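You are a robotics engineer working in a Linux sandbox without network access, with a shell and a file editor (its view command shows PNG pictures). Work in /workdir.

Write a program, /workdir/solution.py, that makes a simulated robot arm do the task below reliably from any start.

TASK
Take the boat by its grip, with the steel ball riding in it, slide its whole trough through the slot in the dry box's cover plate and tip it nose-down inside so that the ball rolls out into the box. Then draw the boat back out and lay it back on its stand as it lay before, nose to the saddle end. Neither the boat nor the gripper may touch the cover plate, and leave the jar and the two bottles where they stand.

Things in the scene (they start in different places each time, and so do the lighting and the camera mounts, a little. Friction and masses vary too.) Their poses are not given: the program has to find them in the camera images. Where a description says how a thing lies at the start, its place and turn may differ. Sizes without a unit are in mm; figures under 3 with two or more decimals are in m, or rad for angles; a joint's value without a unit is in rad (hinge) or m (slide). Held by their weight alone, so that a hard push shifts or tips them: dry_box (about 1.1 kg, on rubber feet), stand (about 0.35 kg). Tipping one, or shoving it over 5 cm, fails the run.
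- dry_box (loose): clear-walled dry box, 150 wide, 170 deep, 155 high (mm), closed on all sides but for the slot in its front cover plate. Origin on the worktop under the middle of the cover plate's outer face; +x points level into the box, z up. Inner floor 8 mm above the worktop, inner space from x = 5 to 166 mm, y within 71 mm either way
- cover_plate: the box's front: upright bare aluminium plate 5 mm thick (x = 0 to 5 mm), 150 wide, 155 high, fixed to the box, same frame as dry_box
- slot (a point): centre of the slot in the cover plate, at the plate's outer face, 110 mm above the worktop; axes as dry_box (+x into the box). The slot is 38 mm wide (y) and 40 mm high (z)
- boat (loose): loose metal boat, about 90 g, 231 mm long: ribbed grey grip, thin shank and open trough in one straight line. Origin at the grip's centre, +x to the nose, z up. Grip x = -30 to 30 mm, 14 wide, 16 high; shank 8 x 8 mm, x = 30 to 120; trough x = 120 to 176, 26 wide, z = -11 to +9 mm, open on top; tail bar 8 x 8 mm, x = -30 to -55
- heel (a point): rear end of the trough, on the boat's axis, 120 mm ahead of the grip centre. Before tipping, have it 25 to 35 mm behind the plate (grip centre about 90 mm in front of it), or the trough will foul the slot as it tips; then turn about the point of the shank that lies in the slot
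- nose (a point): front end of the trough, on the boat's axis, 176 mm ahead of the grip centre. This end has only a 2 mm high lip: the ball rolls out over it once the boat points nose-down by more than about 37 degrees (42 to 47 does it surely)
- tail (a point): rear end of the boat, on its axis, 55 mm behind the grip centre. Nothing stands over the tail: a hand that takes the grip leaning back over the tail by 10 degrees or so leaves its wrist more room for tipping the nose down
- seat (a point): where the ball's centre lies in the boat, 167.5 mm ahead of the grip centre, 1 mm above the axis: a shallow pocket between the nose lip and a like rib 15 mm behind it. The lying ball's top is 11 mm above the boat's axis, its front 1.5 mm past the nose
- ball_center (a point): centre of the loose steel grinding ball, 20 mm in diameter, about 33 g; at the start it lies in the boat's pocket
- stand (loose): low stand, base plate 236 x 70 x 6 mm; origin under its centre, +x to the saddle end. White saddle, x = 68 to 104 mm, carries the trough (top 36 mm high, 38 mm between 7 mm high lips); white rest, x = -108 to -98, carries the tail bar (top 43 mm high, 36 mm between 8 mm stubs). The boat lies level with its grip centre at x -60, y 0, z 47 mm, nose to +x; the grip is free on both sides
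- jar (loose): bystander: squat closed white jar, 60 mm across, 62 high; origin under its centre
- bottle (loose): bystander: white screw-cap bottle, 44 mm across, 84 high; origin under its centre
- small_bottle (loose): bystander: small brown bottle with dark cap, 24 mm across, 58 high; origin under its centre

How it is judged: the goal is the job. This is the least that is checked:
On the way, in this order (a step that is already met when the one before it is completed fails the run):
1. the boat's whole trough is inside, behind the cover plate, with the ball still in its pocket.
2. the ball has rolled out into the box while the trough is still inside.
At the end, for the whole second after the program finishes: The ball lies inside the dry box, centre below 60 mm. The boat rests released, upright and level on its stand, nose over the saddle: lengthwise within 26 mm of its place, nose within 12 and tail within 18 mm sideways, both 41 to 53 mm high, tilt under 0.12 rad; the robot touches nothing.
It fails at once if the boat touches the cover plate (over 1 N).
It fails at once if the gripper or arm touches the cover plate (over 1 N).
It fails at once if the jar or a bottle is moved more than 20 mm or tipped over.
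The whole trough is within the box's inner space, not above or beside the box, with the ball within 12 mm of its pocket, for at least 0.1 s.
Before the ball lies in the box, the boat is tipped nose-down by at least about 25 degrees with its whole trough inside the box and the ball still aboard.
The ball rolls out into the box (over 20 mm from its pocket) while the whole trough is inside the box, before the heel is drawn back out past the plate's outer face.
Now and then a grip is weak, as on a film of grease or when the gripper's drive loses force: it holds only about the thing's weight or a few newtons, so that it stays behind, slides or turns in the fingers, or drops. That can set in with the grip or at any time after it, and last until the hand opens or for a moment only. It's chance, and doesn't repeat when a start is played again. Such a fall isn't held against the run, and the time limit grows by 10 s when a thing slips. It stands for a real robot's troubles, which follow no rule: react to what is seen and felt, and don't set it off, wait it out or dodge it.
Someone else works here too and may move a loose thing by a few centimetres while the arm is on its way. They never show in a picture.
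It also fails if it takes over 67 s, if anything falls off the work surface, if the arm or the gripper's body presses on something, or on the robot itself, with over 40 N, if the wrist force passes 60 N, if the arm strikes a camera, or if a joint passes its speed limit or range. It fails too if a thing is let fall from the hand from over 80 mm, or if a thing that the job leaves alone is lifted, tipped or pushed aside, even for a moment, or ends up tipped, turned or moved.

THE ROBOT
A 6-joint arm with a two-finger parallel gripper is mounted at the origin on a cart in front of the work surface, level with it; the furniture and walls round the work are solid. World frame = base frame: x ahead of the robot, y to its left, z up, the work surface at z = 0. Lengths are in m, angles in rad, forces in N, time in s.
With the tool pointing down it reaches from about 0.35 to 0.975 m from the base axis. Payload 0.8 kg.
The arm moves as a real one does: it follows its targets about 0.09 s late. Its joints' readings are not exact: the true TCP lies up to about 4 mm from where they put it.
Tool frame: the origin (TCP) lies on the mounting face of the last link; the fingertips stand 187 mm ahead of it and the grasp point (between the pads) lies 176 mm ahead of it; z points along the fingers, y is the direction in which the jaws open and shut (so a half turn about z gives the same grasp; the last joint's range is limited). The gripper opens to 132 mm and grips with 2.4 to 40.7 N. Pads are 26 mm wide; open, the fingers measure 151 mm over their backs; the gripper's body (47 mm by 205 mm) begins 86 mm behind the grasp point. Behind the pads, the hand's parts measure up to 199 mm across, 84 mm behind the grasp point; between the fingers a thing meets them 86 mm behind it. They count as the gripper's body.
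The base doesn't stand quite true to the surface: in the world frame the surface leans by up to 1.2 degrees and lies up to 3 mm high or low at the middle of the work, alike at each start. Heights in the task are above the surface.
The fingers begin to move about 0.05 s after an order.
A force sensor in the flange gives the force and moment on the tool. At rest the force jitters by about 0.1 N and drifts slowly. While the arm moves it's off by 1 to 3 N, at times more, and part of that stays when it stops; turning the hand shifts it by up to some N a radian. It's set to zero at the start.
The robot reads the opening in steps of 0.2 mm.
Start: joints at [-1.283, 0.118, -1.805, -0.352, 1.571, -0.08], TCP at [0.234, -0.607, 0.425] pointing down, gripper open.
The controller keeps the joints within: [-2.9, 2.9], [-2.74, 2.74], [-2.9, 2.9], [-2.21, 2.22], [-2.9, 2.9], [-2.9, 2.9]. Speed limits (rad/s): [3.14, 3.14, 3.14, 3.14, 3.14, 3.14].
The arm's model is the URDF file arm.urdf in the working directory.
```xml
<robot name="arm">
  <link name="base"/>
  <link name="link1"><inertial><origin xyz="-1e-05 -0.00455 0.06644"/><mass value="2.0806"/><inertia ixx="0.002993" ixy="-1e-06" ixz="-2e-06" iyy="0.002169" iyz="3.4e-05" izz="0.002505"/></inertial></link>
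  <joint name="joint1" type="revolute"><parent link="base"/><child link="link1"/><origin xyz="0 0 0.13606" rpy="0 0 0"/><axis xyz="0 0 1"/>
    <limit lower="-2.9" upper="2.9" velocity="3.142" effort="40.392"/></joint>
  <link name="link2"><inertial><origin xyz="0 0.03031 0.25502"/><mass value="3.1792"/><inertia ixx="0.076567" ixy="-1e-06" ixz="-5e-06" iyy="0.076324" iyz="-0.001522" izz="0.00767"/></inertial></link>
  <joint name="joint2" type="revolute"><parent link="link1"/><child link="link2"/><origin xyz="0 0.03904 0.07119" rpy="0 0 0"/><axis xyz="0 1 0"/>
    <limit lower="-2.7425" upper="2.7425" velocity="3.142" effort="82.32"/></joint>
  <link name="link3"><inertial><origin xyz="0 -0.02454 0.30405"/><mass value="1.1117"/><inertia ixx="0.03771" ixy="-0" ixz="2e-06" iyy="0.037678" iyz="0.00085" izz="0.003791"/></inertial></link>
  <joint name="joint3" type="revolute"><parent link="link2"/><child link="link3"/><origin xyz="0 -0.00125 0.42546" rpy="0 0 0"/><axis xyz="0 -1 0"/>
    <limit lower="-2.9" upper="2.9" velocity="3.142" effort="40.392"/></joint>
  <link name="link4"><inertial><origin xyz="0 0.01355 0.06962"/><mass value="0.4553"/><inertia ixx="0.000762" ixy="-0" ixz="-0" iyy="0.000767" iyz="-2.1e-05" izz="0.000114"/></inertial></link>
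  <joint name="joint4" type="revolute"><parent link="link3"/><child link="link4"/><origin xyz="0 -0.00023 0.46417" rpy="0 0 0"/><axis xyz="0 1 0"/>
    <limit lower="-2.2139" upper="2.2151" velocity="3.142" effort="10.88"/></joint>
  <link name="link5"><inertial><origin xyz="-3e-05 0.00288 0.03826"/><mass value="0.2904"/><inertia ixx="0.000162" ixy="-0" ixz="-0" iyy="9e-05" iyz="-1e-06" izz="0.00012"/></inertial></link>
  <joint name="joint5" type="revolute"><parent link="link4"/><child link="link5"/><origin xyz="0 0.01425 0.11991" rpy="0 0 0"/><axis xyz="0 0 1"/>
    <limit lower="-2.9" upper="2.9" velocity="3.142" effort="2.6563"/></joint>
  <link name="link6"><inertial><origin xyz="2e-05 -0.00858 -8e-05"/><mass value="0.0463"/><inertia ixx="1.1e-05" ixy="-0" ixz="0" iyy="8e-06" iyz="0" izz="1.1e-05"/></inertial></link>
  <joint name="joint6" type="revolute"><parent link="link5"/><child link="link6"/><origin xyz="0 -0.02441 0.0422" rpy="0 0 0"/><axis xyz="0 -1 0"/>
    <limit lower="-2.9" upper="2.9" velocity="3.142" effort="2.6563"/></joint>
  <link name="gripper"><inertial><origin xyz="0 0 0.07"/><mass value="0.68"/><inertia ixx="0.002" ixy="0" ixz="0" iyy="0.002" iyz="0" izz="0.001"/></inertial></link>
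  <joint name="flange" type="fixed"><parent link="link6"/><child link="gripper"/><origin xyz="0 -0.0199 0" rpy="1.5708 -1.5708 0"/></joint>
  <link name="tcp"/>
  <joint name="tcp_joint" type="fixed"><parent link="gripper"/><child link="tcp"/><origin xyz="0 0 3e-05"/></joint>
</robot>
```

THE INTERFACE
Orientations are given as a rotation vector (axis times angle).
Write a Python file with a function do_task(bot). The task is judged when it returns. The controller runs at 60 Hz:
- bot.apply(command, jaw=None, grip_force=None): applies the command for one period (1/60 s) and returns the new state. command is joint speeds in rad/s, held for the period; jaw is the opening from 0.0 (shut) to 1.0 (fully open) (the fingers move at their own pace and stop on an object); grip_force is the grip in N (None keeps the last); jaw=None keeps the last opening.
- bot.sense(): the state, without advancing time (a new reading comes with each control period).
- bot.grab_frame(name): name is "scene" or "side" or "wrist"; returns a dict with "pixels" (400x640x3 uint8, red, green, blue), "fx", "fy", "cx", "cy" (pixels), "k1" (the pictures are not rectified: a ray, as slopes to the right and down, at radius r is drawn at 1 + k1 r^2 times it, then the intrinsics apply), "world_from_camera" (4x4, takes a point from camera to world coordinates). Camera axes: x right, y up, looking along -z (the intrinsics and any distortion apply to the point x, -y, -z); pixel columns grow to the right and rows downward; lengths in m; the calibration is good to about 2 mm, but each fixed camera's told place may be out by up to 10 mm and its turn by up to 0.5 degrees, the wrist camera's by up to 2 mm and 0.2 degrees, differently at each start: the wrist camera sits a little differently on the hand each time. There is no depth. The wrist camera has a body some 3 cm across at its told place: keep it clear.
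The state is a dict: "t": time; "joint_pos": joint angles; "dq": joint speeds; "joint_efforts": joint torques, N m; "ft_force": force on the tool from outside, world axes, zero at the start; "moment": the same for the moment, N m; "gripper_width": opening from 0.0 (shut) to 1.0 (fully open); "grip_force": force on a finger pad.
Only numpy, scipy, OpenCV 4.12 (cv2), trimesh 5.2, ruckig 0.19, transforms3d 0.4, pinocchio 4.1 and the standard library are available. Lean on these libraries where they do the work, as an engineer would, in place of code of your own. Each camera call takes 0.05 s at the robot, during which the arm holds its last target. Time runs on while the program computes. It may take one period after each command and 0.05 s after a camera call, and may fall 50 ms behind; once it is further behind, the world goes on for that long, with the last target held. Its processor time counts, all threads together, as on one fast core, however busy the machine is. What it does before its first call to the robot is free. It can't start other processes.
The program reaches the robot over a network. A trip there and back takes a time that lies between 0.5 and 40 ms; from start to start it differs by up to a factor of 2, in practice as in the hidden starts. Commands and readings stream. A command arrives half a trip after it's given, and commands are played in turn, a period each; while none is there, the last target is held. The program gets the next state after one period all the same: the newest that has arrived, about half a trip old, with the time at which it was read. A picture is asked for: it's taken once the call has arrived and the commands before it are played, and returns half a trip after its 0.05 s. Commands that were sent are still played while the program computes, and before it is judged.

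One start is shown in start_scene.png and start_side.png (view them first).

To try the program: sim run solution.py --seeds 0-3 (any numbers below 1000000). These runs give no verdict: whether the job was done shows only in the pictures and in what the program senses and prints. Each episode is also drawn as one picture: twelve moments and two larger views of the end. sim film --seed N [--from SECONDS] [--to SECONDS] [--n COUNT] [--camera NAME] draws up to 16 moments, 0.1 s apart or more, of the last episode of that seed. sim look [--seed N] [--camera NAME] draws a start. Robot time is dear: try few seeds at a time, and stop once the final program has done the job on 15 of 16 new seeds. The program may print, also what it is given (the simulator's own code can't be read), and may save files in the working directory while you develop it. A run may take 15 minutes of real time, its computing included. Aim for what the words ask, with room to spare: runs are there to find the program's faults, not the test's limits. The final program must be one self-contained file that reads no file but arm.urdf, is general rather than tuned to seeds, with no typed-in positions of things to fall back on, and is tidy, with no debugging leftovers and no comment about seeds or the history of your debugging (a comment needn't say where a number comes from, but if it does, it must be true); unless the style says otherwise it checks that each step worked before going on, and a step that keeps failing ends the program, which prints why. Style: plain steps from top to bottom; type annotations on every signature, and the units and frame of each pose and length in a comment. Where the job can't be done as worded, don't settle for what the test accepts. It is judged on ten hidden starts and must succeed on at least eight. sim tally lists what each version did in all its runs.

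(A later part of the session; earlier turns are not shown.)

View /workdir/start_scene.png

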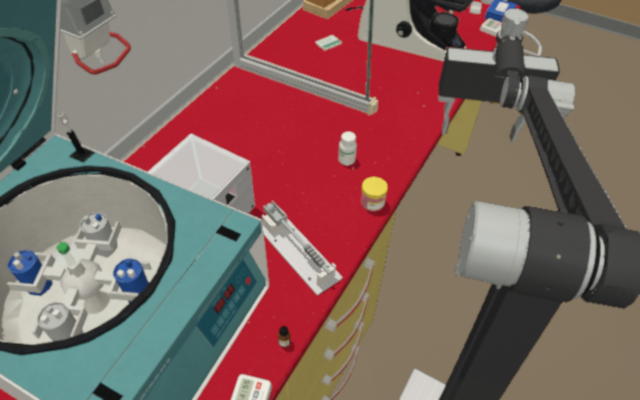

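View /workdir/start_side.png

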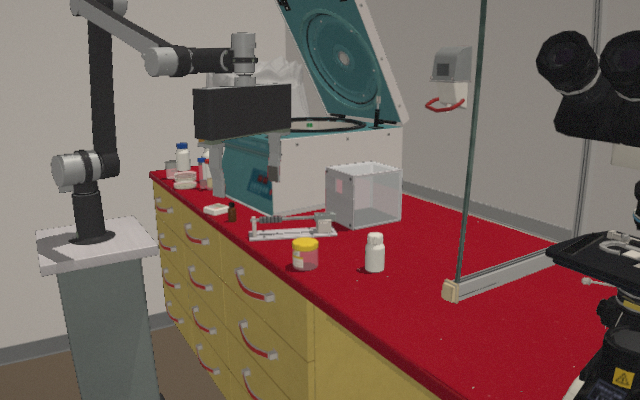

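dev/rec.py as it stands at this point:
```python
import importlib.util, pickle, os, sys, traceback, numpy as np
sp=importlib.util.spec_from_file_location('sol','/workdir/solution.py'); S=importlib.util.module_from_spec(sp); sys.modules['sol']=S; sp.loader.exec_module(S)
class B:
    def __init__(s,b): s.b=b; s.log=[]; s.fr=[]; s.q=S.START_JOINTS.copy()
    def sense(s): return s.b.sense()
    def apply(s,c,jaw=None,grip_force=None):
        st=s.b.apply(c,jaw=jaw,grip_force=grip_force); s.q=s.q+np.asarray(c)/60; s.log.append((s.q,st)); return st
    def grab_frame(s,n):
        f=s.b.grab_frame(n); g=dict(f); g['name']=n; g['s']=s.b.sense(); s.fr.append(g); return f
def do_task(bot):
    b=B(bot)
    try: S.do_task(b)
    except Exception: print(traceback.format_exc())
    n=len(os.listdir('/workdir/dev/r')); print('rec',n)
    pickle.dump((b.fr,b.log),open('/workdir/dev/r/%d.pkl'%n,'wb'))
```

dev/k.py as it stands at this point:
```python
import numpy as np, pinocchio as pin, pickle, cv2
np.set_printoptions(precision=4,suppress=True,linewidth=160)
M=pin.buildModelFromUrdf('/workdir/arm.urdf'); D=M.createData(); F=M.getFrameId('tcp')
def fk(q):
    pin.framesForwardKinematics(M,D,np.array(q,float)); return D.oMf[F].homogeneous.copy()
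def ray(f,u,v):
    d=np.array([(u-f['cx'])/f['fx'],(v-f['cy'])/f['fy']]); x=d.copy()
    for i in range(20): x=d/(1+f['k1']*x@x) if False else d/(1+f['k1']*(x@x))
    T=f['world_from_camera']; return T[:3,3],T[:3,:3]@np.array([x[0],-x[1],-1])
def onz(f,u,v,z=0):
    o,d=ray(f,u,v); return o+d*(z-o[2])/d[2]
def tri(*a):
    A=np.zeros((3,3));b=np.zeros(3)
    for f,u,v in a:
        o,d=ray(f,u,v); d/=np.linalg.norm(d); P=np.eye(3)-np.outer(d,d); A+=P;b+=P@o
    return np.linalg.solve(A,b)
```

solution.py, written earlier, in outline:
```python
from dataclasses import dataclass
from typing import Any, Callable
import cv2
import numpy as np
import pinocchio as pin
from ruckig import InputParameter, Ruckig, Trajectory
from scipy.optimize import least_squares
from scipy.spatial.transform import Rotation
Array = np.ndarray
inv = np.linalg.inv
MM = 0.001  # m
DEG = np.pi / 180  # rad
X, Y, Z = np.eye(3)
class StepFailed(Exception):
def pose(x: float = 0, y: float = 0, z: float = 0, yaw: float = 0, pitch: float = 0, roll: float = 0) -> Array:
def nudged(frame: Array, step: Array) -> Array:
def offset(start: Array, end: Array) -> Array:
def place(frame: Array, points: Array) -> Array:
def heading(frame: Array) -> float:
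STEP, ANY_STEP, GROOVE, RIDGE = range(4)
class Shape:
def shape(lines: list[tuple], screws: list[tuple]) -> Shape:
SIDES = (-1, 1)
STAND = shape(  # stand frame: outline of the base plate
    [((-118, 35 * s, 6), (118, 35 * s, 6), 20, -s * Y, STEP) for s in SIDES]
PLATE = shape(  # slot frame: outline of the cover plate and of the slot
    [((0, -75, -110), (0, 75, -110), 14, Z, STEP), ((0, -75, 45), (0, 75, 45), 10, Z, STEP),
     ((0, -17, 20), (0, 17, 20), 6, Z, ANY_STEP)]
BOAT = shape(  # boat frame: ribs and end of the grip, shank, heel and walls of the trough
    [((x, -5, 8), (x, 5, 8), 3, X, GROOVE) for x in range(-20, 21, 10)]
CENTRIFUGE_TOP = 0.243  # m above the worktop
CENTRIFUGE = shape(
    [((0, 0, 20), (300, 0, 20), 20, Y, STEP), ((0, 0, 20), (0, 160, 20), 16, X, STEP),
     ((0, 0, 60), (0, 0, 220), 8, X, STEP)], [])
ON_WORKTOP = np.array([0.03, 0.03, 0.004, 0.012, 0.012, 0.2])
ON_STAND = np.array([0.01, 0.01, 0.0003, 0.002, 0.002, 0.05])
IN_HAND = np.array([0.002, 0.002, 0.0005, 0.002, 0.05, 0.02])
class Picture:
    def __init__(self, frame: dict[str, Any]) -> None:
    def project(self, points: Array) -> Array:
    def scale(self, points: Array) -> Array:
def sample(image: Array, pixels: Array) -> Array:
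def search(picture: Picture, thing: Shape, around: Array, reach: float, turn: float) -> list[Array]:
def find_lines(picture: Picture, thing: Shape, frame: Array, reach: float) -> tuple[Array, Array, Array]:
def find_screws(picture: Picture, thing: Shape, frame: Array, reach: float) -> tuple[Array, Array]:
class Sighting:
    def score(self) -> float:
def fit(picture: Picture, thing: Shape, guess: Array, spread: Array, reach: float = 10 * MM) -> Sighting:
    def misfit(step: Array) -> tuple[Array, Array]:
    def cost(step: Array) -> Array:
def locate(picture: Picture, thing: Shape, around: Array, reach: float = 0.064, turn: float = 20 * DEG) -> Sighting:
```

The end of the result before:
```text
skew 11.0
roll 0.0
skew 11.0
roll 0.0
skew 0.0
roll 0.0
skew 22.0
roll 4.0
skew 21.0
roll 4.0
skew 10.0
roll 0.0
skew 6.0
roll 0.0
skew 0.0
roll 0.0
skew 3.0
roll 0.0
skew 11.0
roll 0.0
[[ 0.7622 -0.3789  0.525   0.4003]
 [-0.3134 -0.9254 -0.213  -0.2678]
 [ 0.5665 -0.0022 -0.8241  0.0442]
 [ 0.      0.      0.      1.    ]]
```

```bash
cd /workdir; sim run dev/rec.py --seeds 4
```

```text
seed 4: ran (31.14 s, 1.09 s of it while the program computed)
  peaks (forces smoothed over 0.04 s; joint_speed as a share of its limit): {'wrist_N': 2.14, 'joint_speed': 0.5}
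  printed:
    stand [ 491.5 -307.9    0.9] [-20.84   0.36  -0.39] 0.85 2
    stand [ 495.5 -312.9   -1.4] [-20.77   0.26   0.06] 0.88 4
    slot [ 649.8 -413.7  106.1] [-19.73  -0.18  -0.5 ] 0.84 4
    cf [ 5.882e+02 -1.800e+01 -1.000e-01] [ 3.76  0.13 -0.1 ] 0.8 0
    lean 38.0
    stand [ 495.7 -312.4   -1.2] [-20.84   0.51   0.07] 0.88 4
    boat [-60.6   1.7  47.1] [-0.39 -0.03  0.  ] 0.89 0
    boat [-0.1  0.   0.1] [ 0.01 -0.04  0.  ] 0.8 0
    13.710684600272025 39.97577726840973
    hold 6.9 [-0.3 -0.3 -0. ] [-0.12 -0.57 -0.  ] 0.91 0
    hold 7.8 [-0.4 -0.7 -0. ] [-0.13 -0.48 -0.  ] 0.95 0
    skew 0.0
    hold 9.9 [-0.5 -1.1  0. ] [ 0.12 -0.43 -0.  ] 0.95 0
    slot [ 649.5 -412.9  107.3] [-19.61  -0.2   -0.52] 0.59 4
    skew 0.0
    hold 11.3 [-0.4 -1.3  0. ] [ 0.15 -0.51 -0.  ] 1.0 0
    slot [ 648.  -412.5  108.3] [-19.64  -0.63  -0.43] 0.64 2
    hold 14.9 [-0.4 -1.3  0. ] [ 0.2  -0.83 -0.  ] 0.88 0
    roll 0.0
    hold 20.9 [-0.2 -1.6  0. ] [ 0.25 -0.46 -0.01] 0.83 0
    hold 24.6 [-0.3 -1.3  0. ] [ 0.13 -0.21 -0.01] 0.98 0
    hold 25.7 [-0.3 -1.1  0. ] [ 0.07 -0.22 -0.01] 0.91 0
    stand [ 493.5 -311.7    1.5] [-20.89   0.34  -0.21] 0.85 2
    hold 26.9 [-0.5 -0.7  0. ] [-0.08 -0.21 -0.01] 0.95 0
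    hold 27.9 [-0.4 -0.8  0. ] [-0.05 -0.22 -0.01] 0.89 0
    boat [-59.9   0.6  46.9] [-0.12  0.02 -0.  ] 0.89 0
    rec 0
seed 4 drawn, picture: /workdir/pics/film_13_4.png
1 run
```

View /workdir/pics/film_13_4.png

```bash
cd /workdir/dev; cat > v.py <<'E'
import sys; sys.path.insert(0,'/workdir')
import pickle
from solution import *
fr,log=pickle.load(open('/workdir/dev/r/%s.pkl'%sys.argv[1],'rb'))
ims=[]
for i,f in enumerate(fr):
    im=f['pixels'][:345,130:530,::-1].copy(); cv2.putText(im,'%d %.1f'%(i,f['s']['t']),(3,340),0,.5,(0,255,255)); ims.append(im)
while len(ims)%5: ims.append(ims[0]*0)
cv2.imwrite('/workdir/pics/a.png',np.vstack([np.hstack(ims[i:i+5]) for i in range(0,len(ims),5)]))
r=Robot(type('b',(),{'sense':lambda s:0})())
t=np.array([s['t'] for q,s in log]); Q=np.array([q for q,s in log]); Yq=np.array([s['joint_pos'] for q,s in log])
Qd=np.c_[tuple(np.interp(t-.09,t,Q[:,j]) for j in range(6))]
hb=inv(hand_on_boat(36*DEG))
E=[];V=[]
for a,b in zip(Qd,Yq):
    A=r.hand_at(a)@hb@pose(x=.15); B=r.hand_at(b)@hb@pose(x=.15); E.append(offset(A,B)[:3]*1000); V.append(A[:3,3])
E=np.array(E); V=np.linalg.norm(np.gradient(np.array(V),axis=0),axis=1)*60
F=np.array([s['ft_force'] for q,s in log]); Mo=np.array([s['moment'] for q,s in log]); G=np.array([[s['grip_force'],s['gripper_width']*132] for q,s in log])
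W=1800;img=np.full((1000,W,3),255,np.uint8); C=[(0,0,255),(0,160,0),(255,0,0)]
def pl(y,c,y0): cv2.polylines(img,[np.c_[t/t[-1]*W,y0-y].astype(np.int32)],False,c)
for k in range(-5,6): pl(0*t+k*25,(225,225,225) if k else (0,0,0),150)
for k in range(int(t[-1])+1): cv2.putText(img,str(k),(int(k/t[-1]*W),995),0,.4,(0,0,0)); cv2.line(img,(int(k/t[-1]*W),0),(int(k/t[-1]*W),980),(235,235,235))
for j in range(3): pl(E[:,j]*25,C[j],150); pl(F[:,j]*15,C[j],520); pl(Mo[:,j]*250,C[j],740)
pl(V*600,(0,0,0),400); pl(G[:,0]*2,C[0],970); pl(G[:,1],C[1],970)
cv2.imwrite('/workdir/pics/b.png',img)
E
python3 v.py 0
```

View /workdir/pics/a.png

View /workdir/pics/b.png

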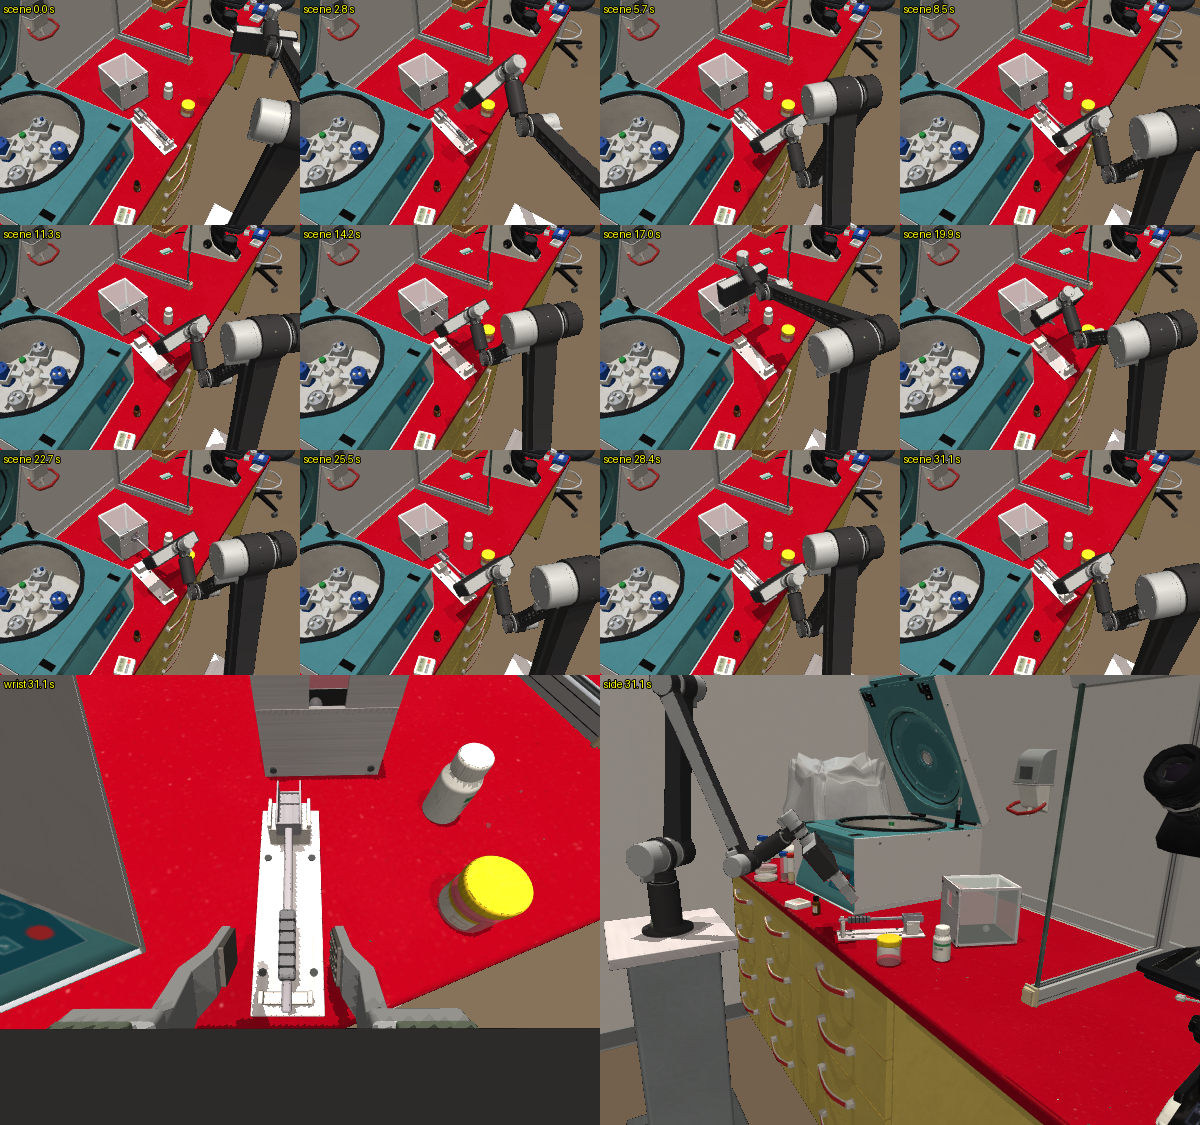

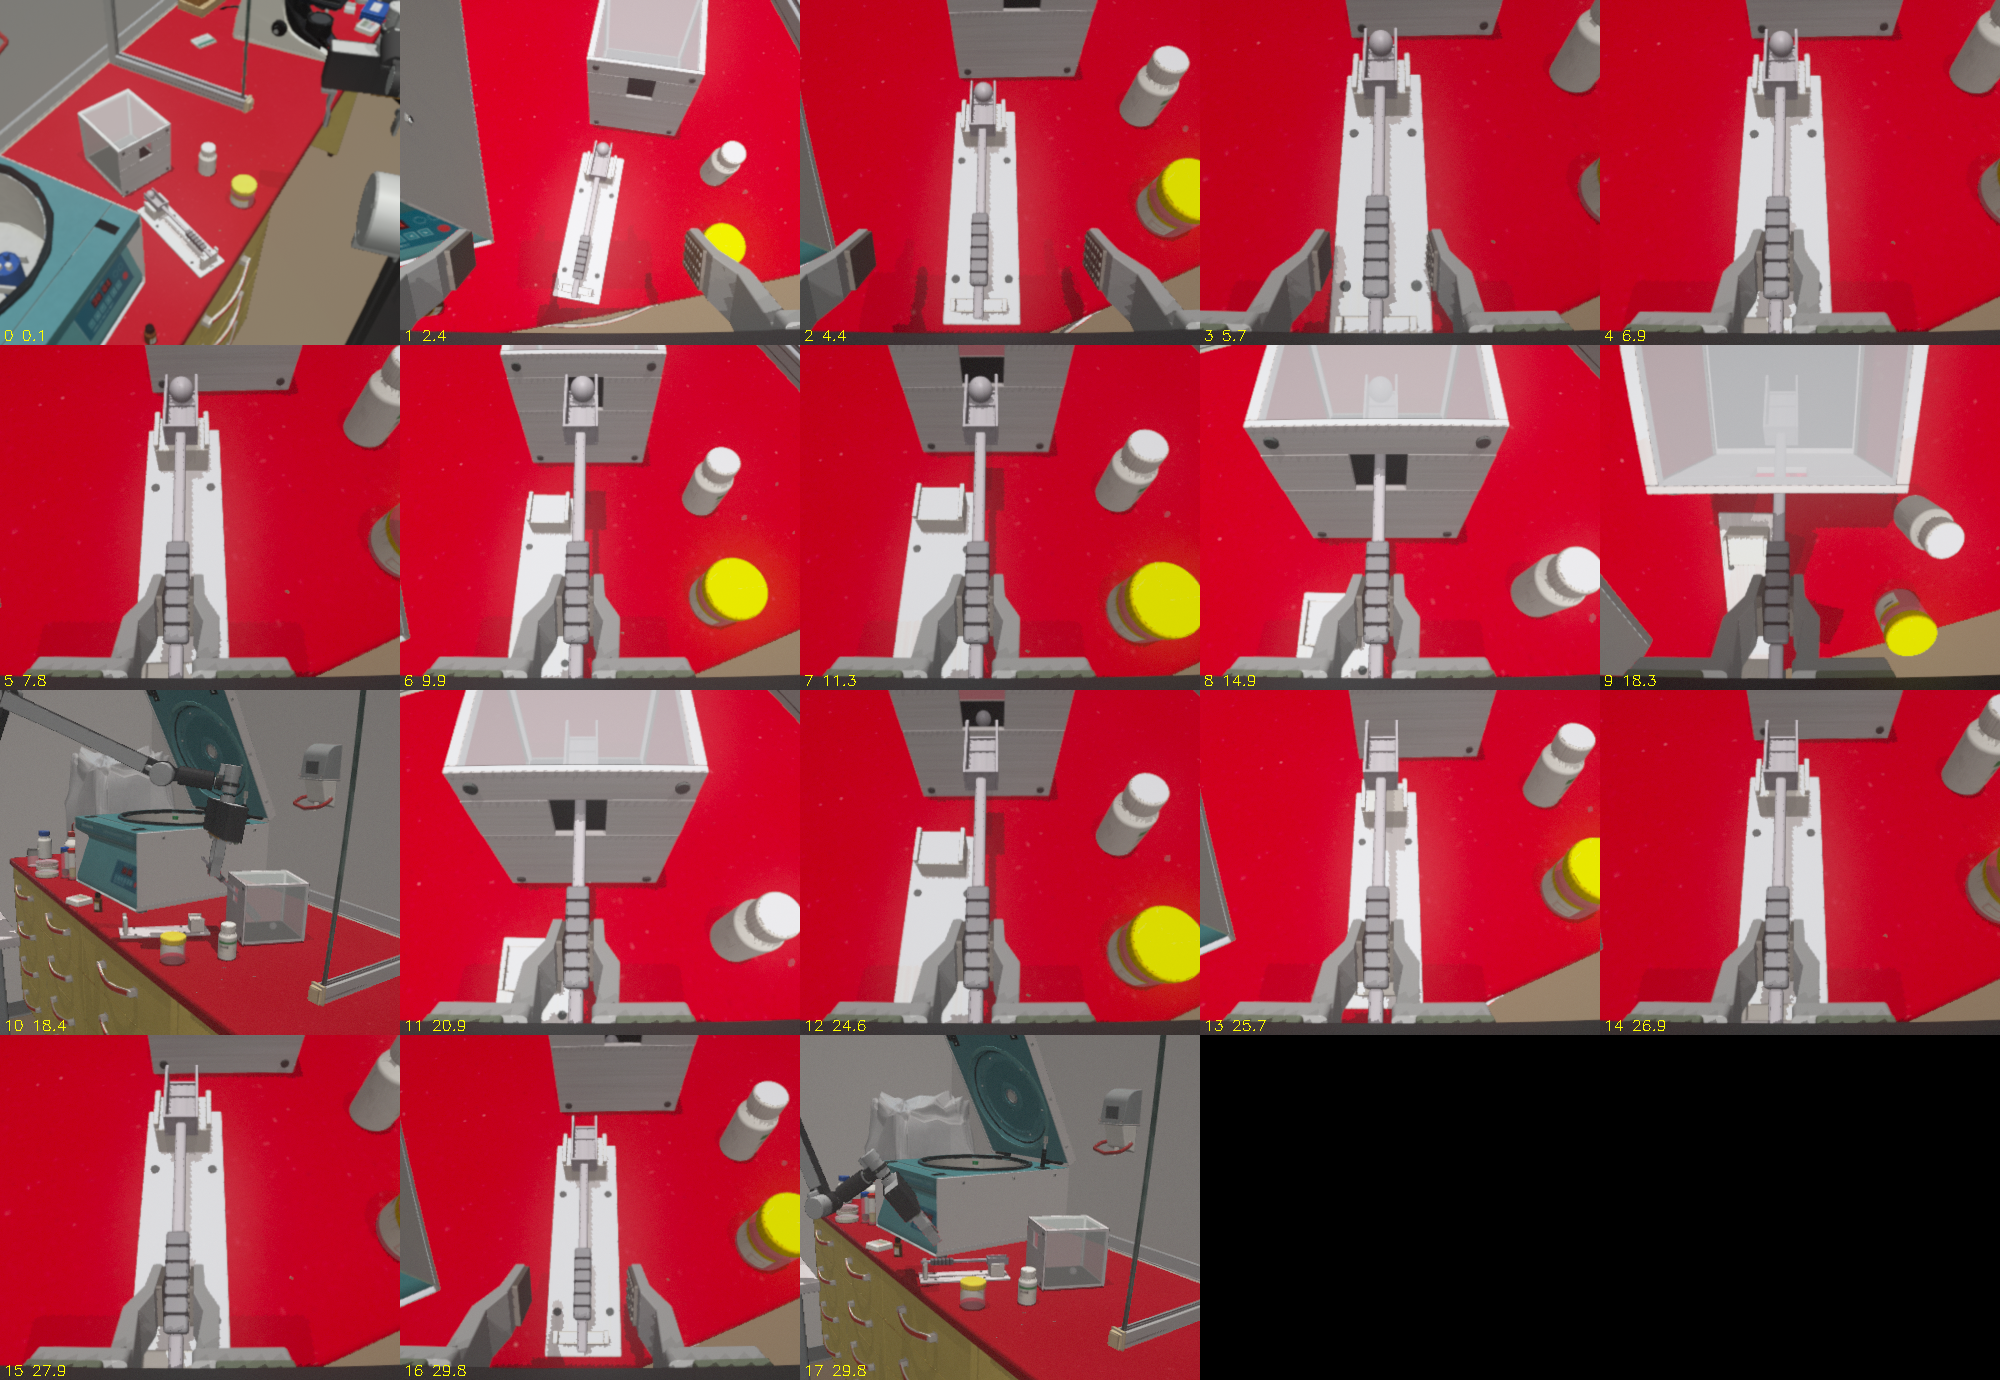

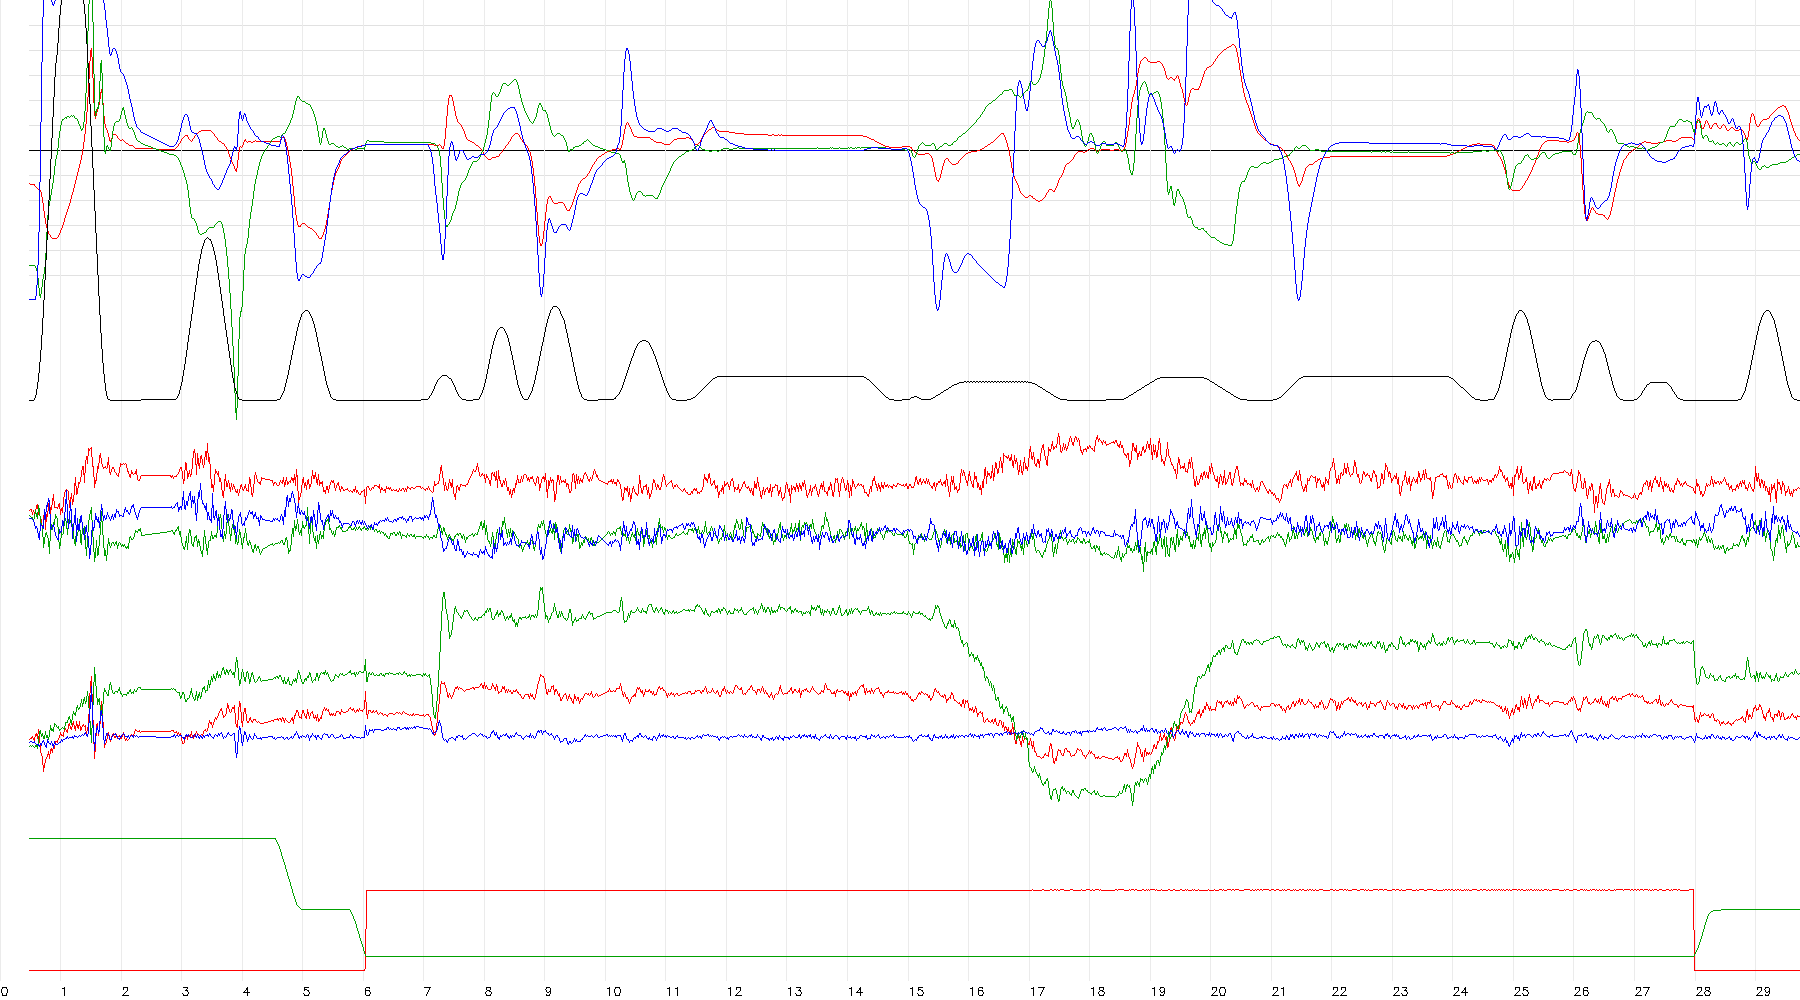

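```bash
cd /workdir/dev; cat > t2.py <<'E'
import sys; sys.path.insert(0,'/workdir')
from k import pickle
from solution import *
CENTRIFUGE = shape(
    [((0, 0, 20), (240, 0, 20), 16, Y, STEP), ((0, 0, 20), (0, 160, 20), 16, X, STEP),
     ((0, 0, 40), (0, 0, 220), 12, Y, ANY_STEP), ((0, 0, 241), (240, 0, 241), 16, Y, STEP), ((0, 0, 241), (0, 160, 241), 12, X, STEP)], [])
sets=[pickle.load(open('/workdir/dev/d/s%d.pkl'%i,'rb'))[0:3:2] for i in range(10)]+[pickle.load(open('/workdir/dev/r/0.pkl','rb'))[0][:2]]
for a,b in sets:
    scene=Picture(a); eye, back = scene.camera[:3, 3], scene.camera[:3, 2]; mid=pose(*(eye - back * eye[2] / back[2]))
    s=locate(scene,CENTRIFUGE,mid,0.32,12*DEG); show('scene',s)
    s=locate(Picture(b),CENTRIFUGE,pose(*s.frame[:2,3],yaw=heading(s.frame)),0.032,4*DEG); show('    wrist',s)
fr,log=pickle.load(open('/workdir/dev/r/0.pkl','rb'))
r=Robot(type('b',(),{'sense':lambda s:0})())
for i in (3,4,5,6,7,8,9,11,12,13,14,15):
    p=Picture(fr[i]); boat=fit(p,BOAT,r.hand_at(fr[i]['s']['joint_pos'])@inv(hand_on_boat(38*DEG)),IN_HAND,4*MM).frame
    c=place(boat,np.array([.1675,0,.001])); v=c-p.camera[:3,3]; v/=np.linalg.norm(v); e1=boat[:3,1]; e2=np.cross(e1,v)
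    a=np.linspace(0,2*np.pi,32,endpoint=False); rad=np.arange(0,14,1.)*MM
    P=c+rad[None,:,None]*(np.cos(a)[:,None,None]*e1+np.sin(a)[:,None,None]*e2)
    g=sample(p.green,p.project(P))
    xy=np.stack(np.meshgrid(np.arange(-7,7.1,1),np.arange(-7,7.1,1)),-1); m=np.linalg.norm(xy,axis=-1)<=7.1
    G=sample(p.green,p.project(c+MM*(xy[...,:1]*e1+xy[...,1:]*e2)))[m]; x,y=xy[m].T/10; z=np.sqrt(1-x*x-y*y)
    A=np.c_[x,y,z,x*0+1]; co=np.linalg.lstsq(A,G,rcond=None)[0]
    print(i,co.round(0),np.std(G-A@co).round(1),G.std().round(1),abs(g[:,11]-g[:,9]).mean().round(1))
E
python3 t2.py
```

```text
scene [ 476.7 -143.2    2.6] [3.6  0.9  0.33] 0.75 0
    wrist [ 484.7 -167.     1.7] [ 3.61  0.21 -0.41] 0.78 0
scene [ 486.6 -155.8    2.6] [4.04 1.08 0.28] 0.74 0
    wrist [ 485.  -165.6    2.4] [ 3.83  0.33 -0.52] 0.83 0
scene [ 481. -159.    3.] [3.87 1.31 0.3 ] 0.72 0
    wrist [ 485.8 -166.7    1.6] [ 3.84  0.25 -0.36] 0.78 0
scene [ 489.3 -159.2    2.8] [4.12 1.33 0.29] 0.68 0
    wrist [ 487.6 -166.6    1.8] [ 3.68  0.22 -0.44] 0.76 0
scene [ 494.  -159.4    1.4] [ 4.16  1.24 -0.05] 0.54 0
    wrist [ 484.4 -166.     2.4] [ 3.83  0.32 -0.56] 0.79 0
scene [ 473.1 -152.2    3. ] [3.4  1.19 0.26] 0.76 0
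    wrist [ 484.4 -166.1    2.1] [ 3.83  0.36 -0.52] 0.81 0
scene [ 607.9 -291.2   -0.2] [-5.27 -0.3  -0.02] 0.56 0
    wrist [ 645.1 -343.    -1. ] [-5.24 -0.23  0.07] 0.33 0
scene [ 478.4 -152.7    2.6] [3.64 1.02 0.26] 0.68 0
    wrist [ 486.1 -167.     1.9] [ 3.76  0.13 -0.58] 0.83 0
scene [ 484.1 -154.4    2.9] [3.32 1.07 0.17] 0.76 0
    wrist [ 485.  -165.     1.4] [ 3.83  0.21 -0.4 ] 0.83 0
scene [ 476.4 -158.9    2.8] [3.8  1.34 0.29] 0.71 0
    wrist [ 484.3 -168.2    1.6] [ 3.61  0.26 -0.46] 0.83 0
scene [ 481. -159.    3.] [3.87 1.31 0.3 ] 0.72 0
    wrist [ 486.8 -165.6    3.4] [ 4.01  0.66 -0.14] 0.76 0
3 [ 10. -79.  96.  61.] 3.1 29.8 50.0
4 [ 13. -82.  95.  64.] 3.1 31.0 50.2
5 [ 15. -78.  97.  65.] 2.9 29.9 48.5
6 [ -0. -88. 104.  68.] 3.0 32.8 59.2
7 [ 22. -79.  95.  64.] 2.9 30.8 57.7
8 [  2.  -5.  10. 197.] 0.5 2.2 8.2
9 [  0.  21.   0. 192.] 3.4 8.2 1.9
11 [  0.  26. -12. 203.] 4.5 10.5 2.0
12 [   2.   31. -114.  239.] 26.2 30.1 19.7
13 [ -1.  71. -65. 198.] 20.5 33.3 9.5
14 [  1.  65. -66. 188.] 19.6 31.0 10.7
15 [   3.  141. -167.  232.] 39.5 65.9 17.9
```

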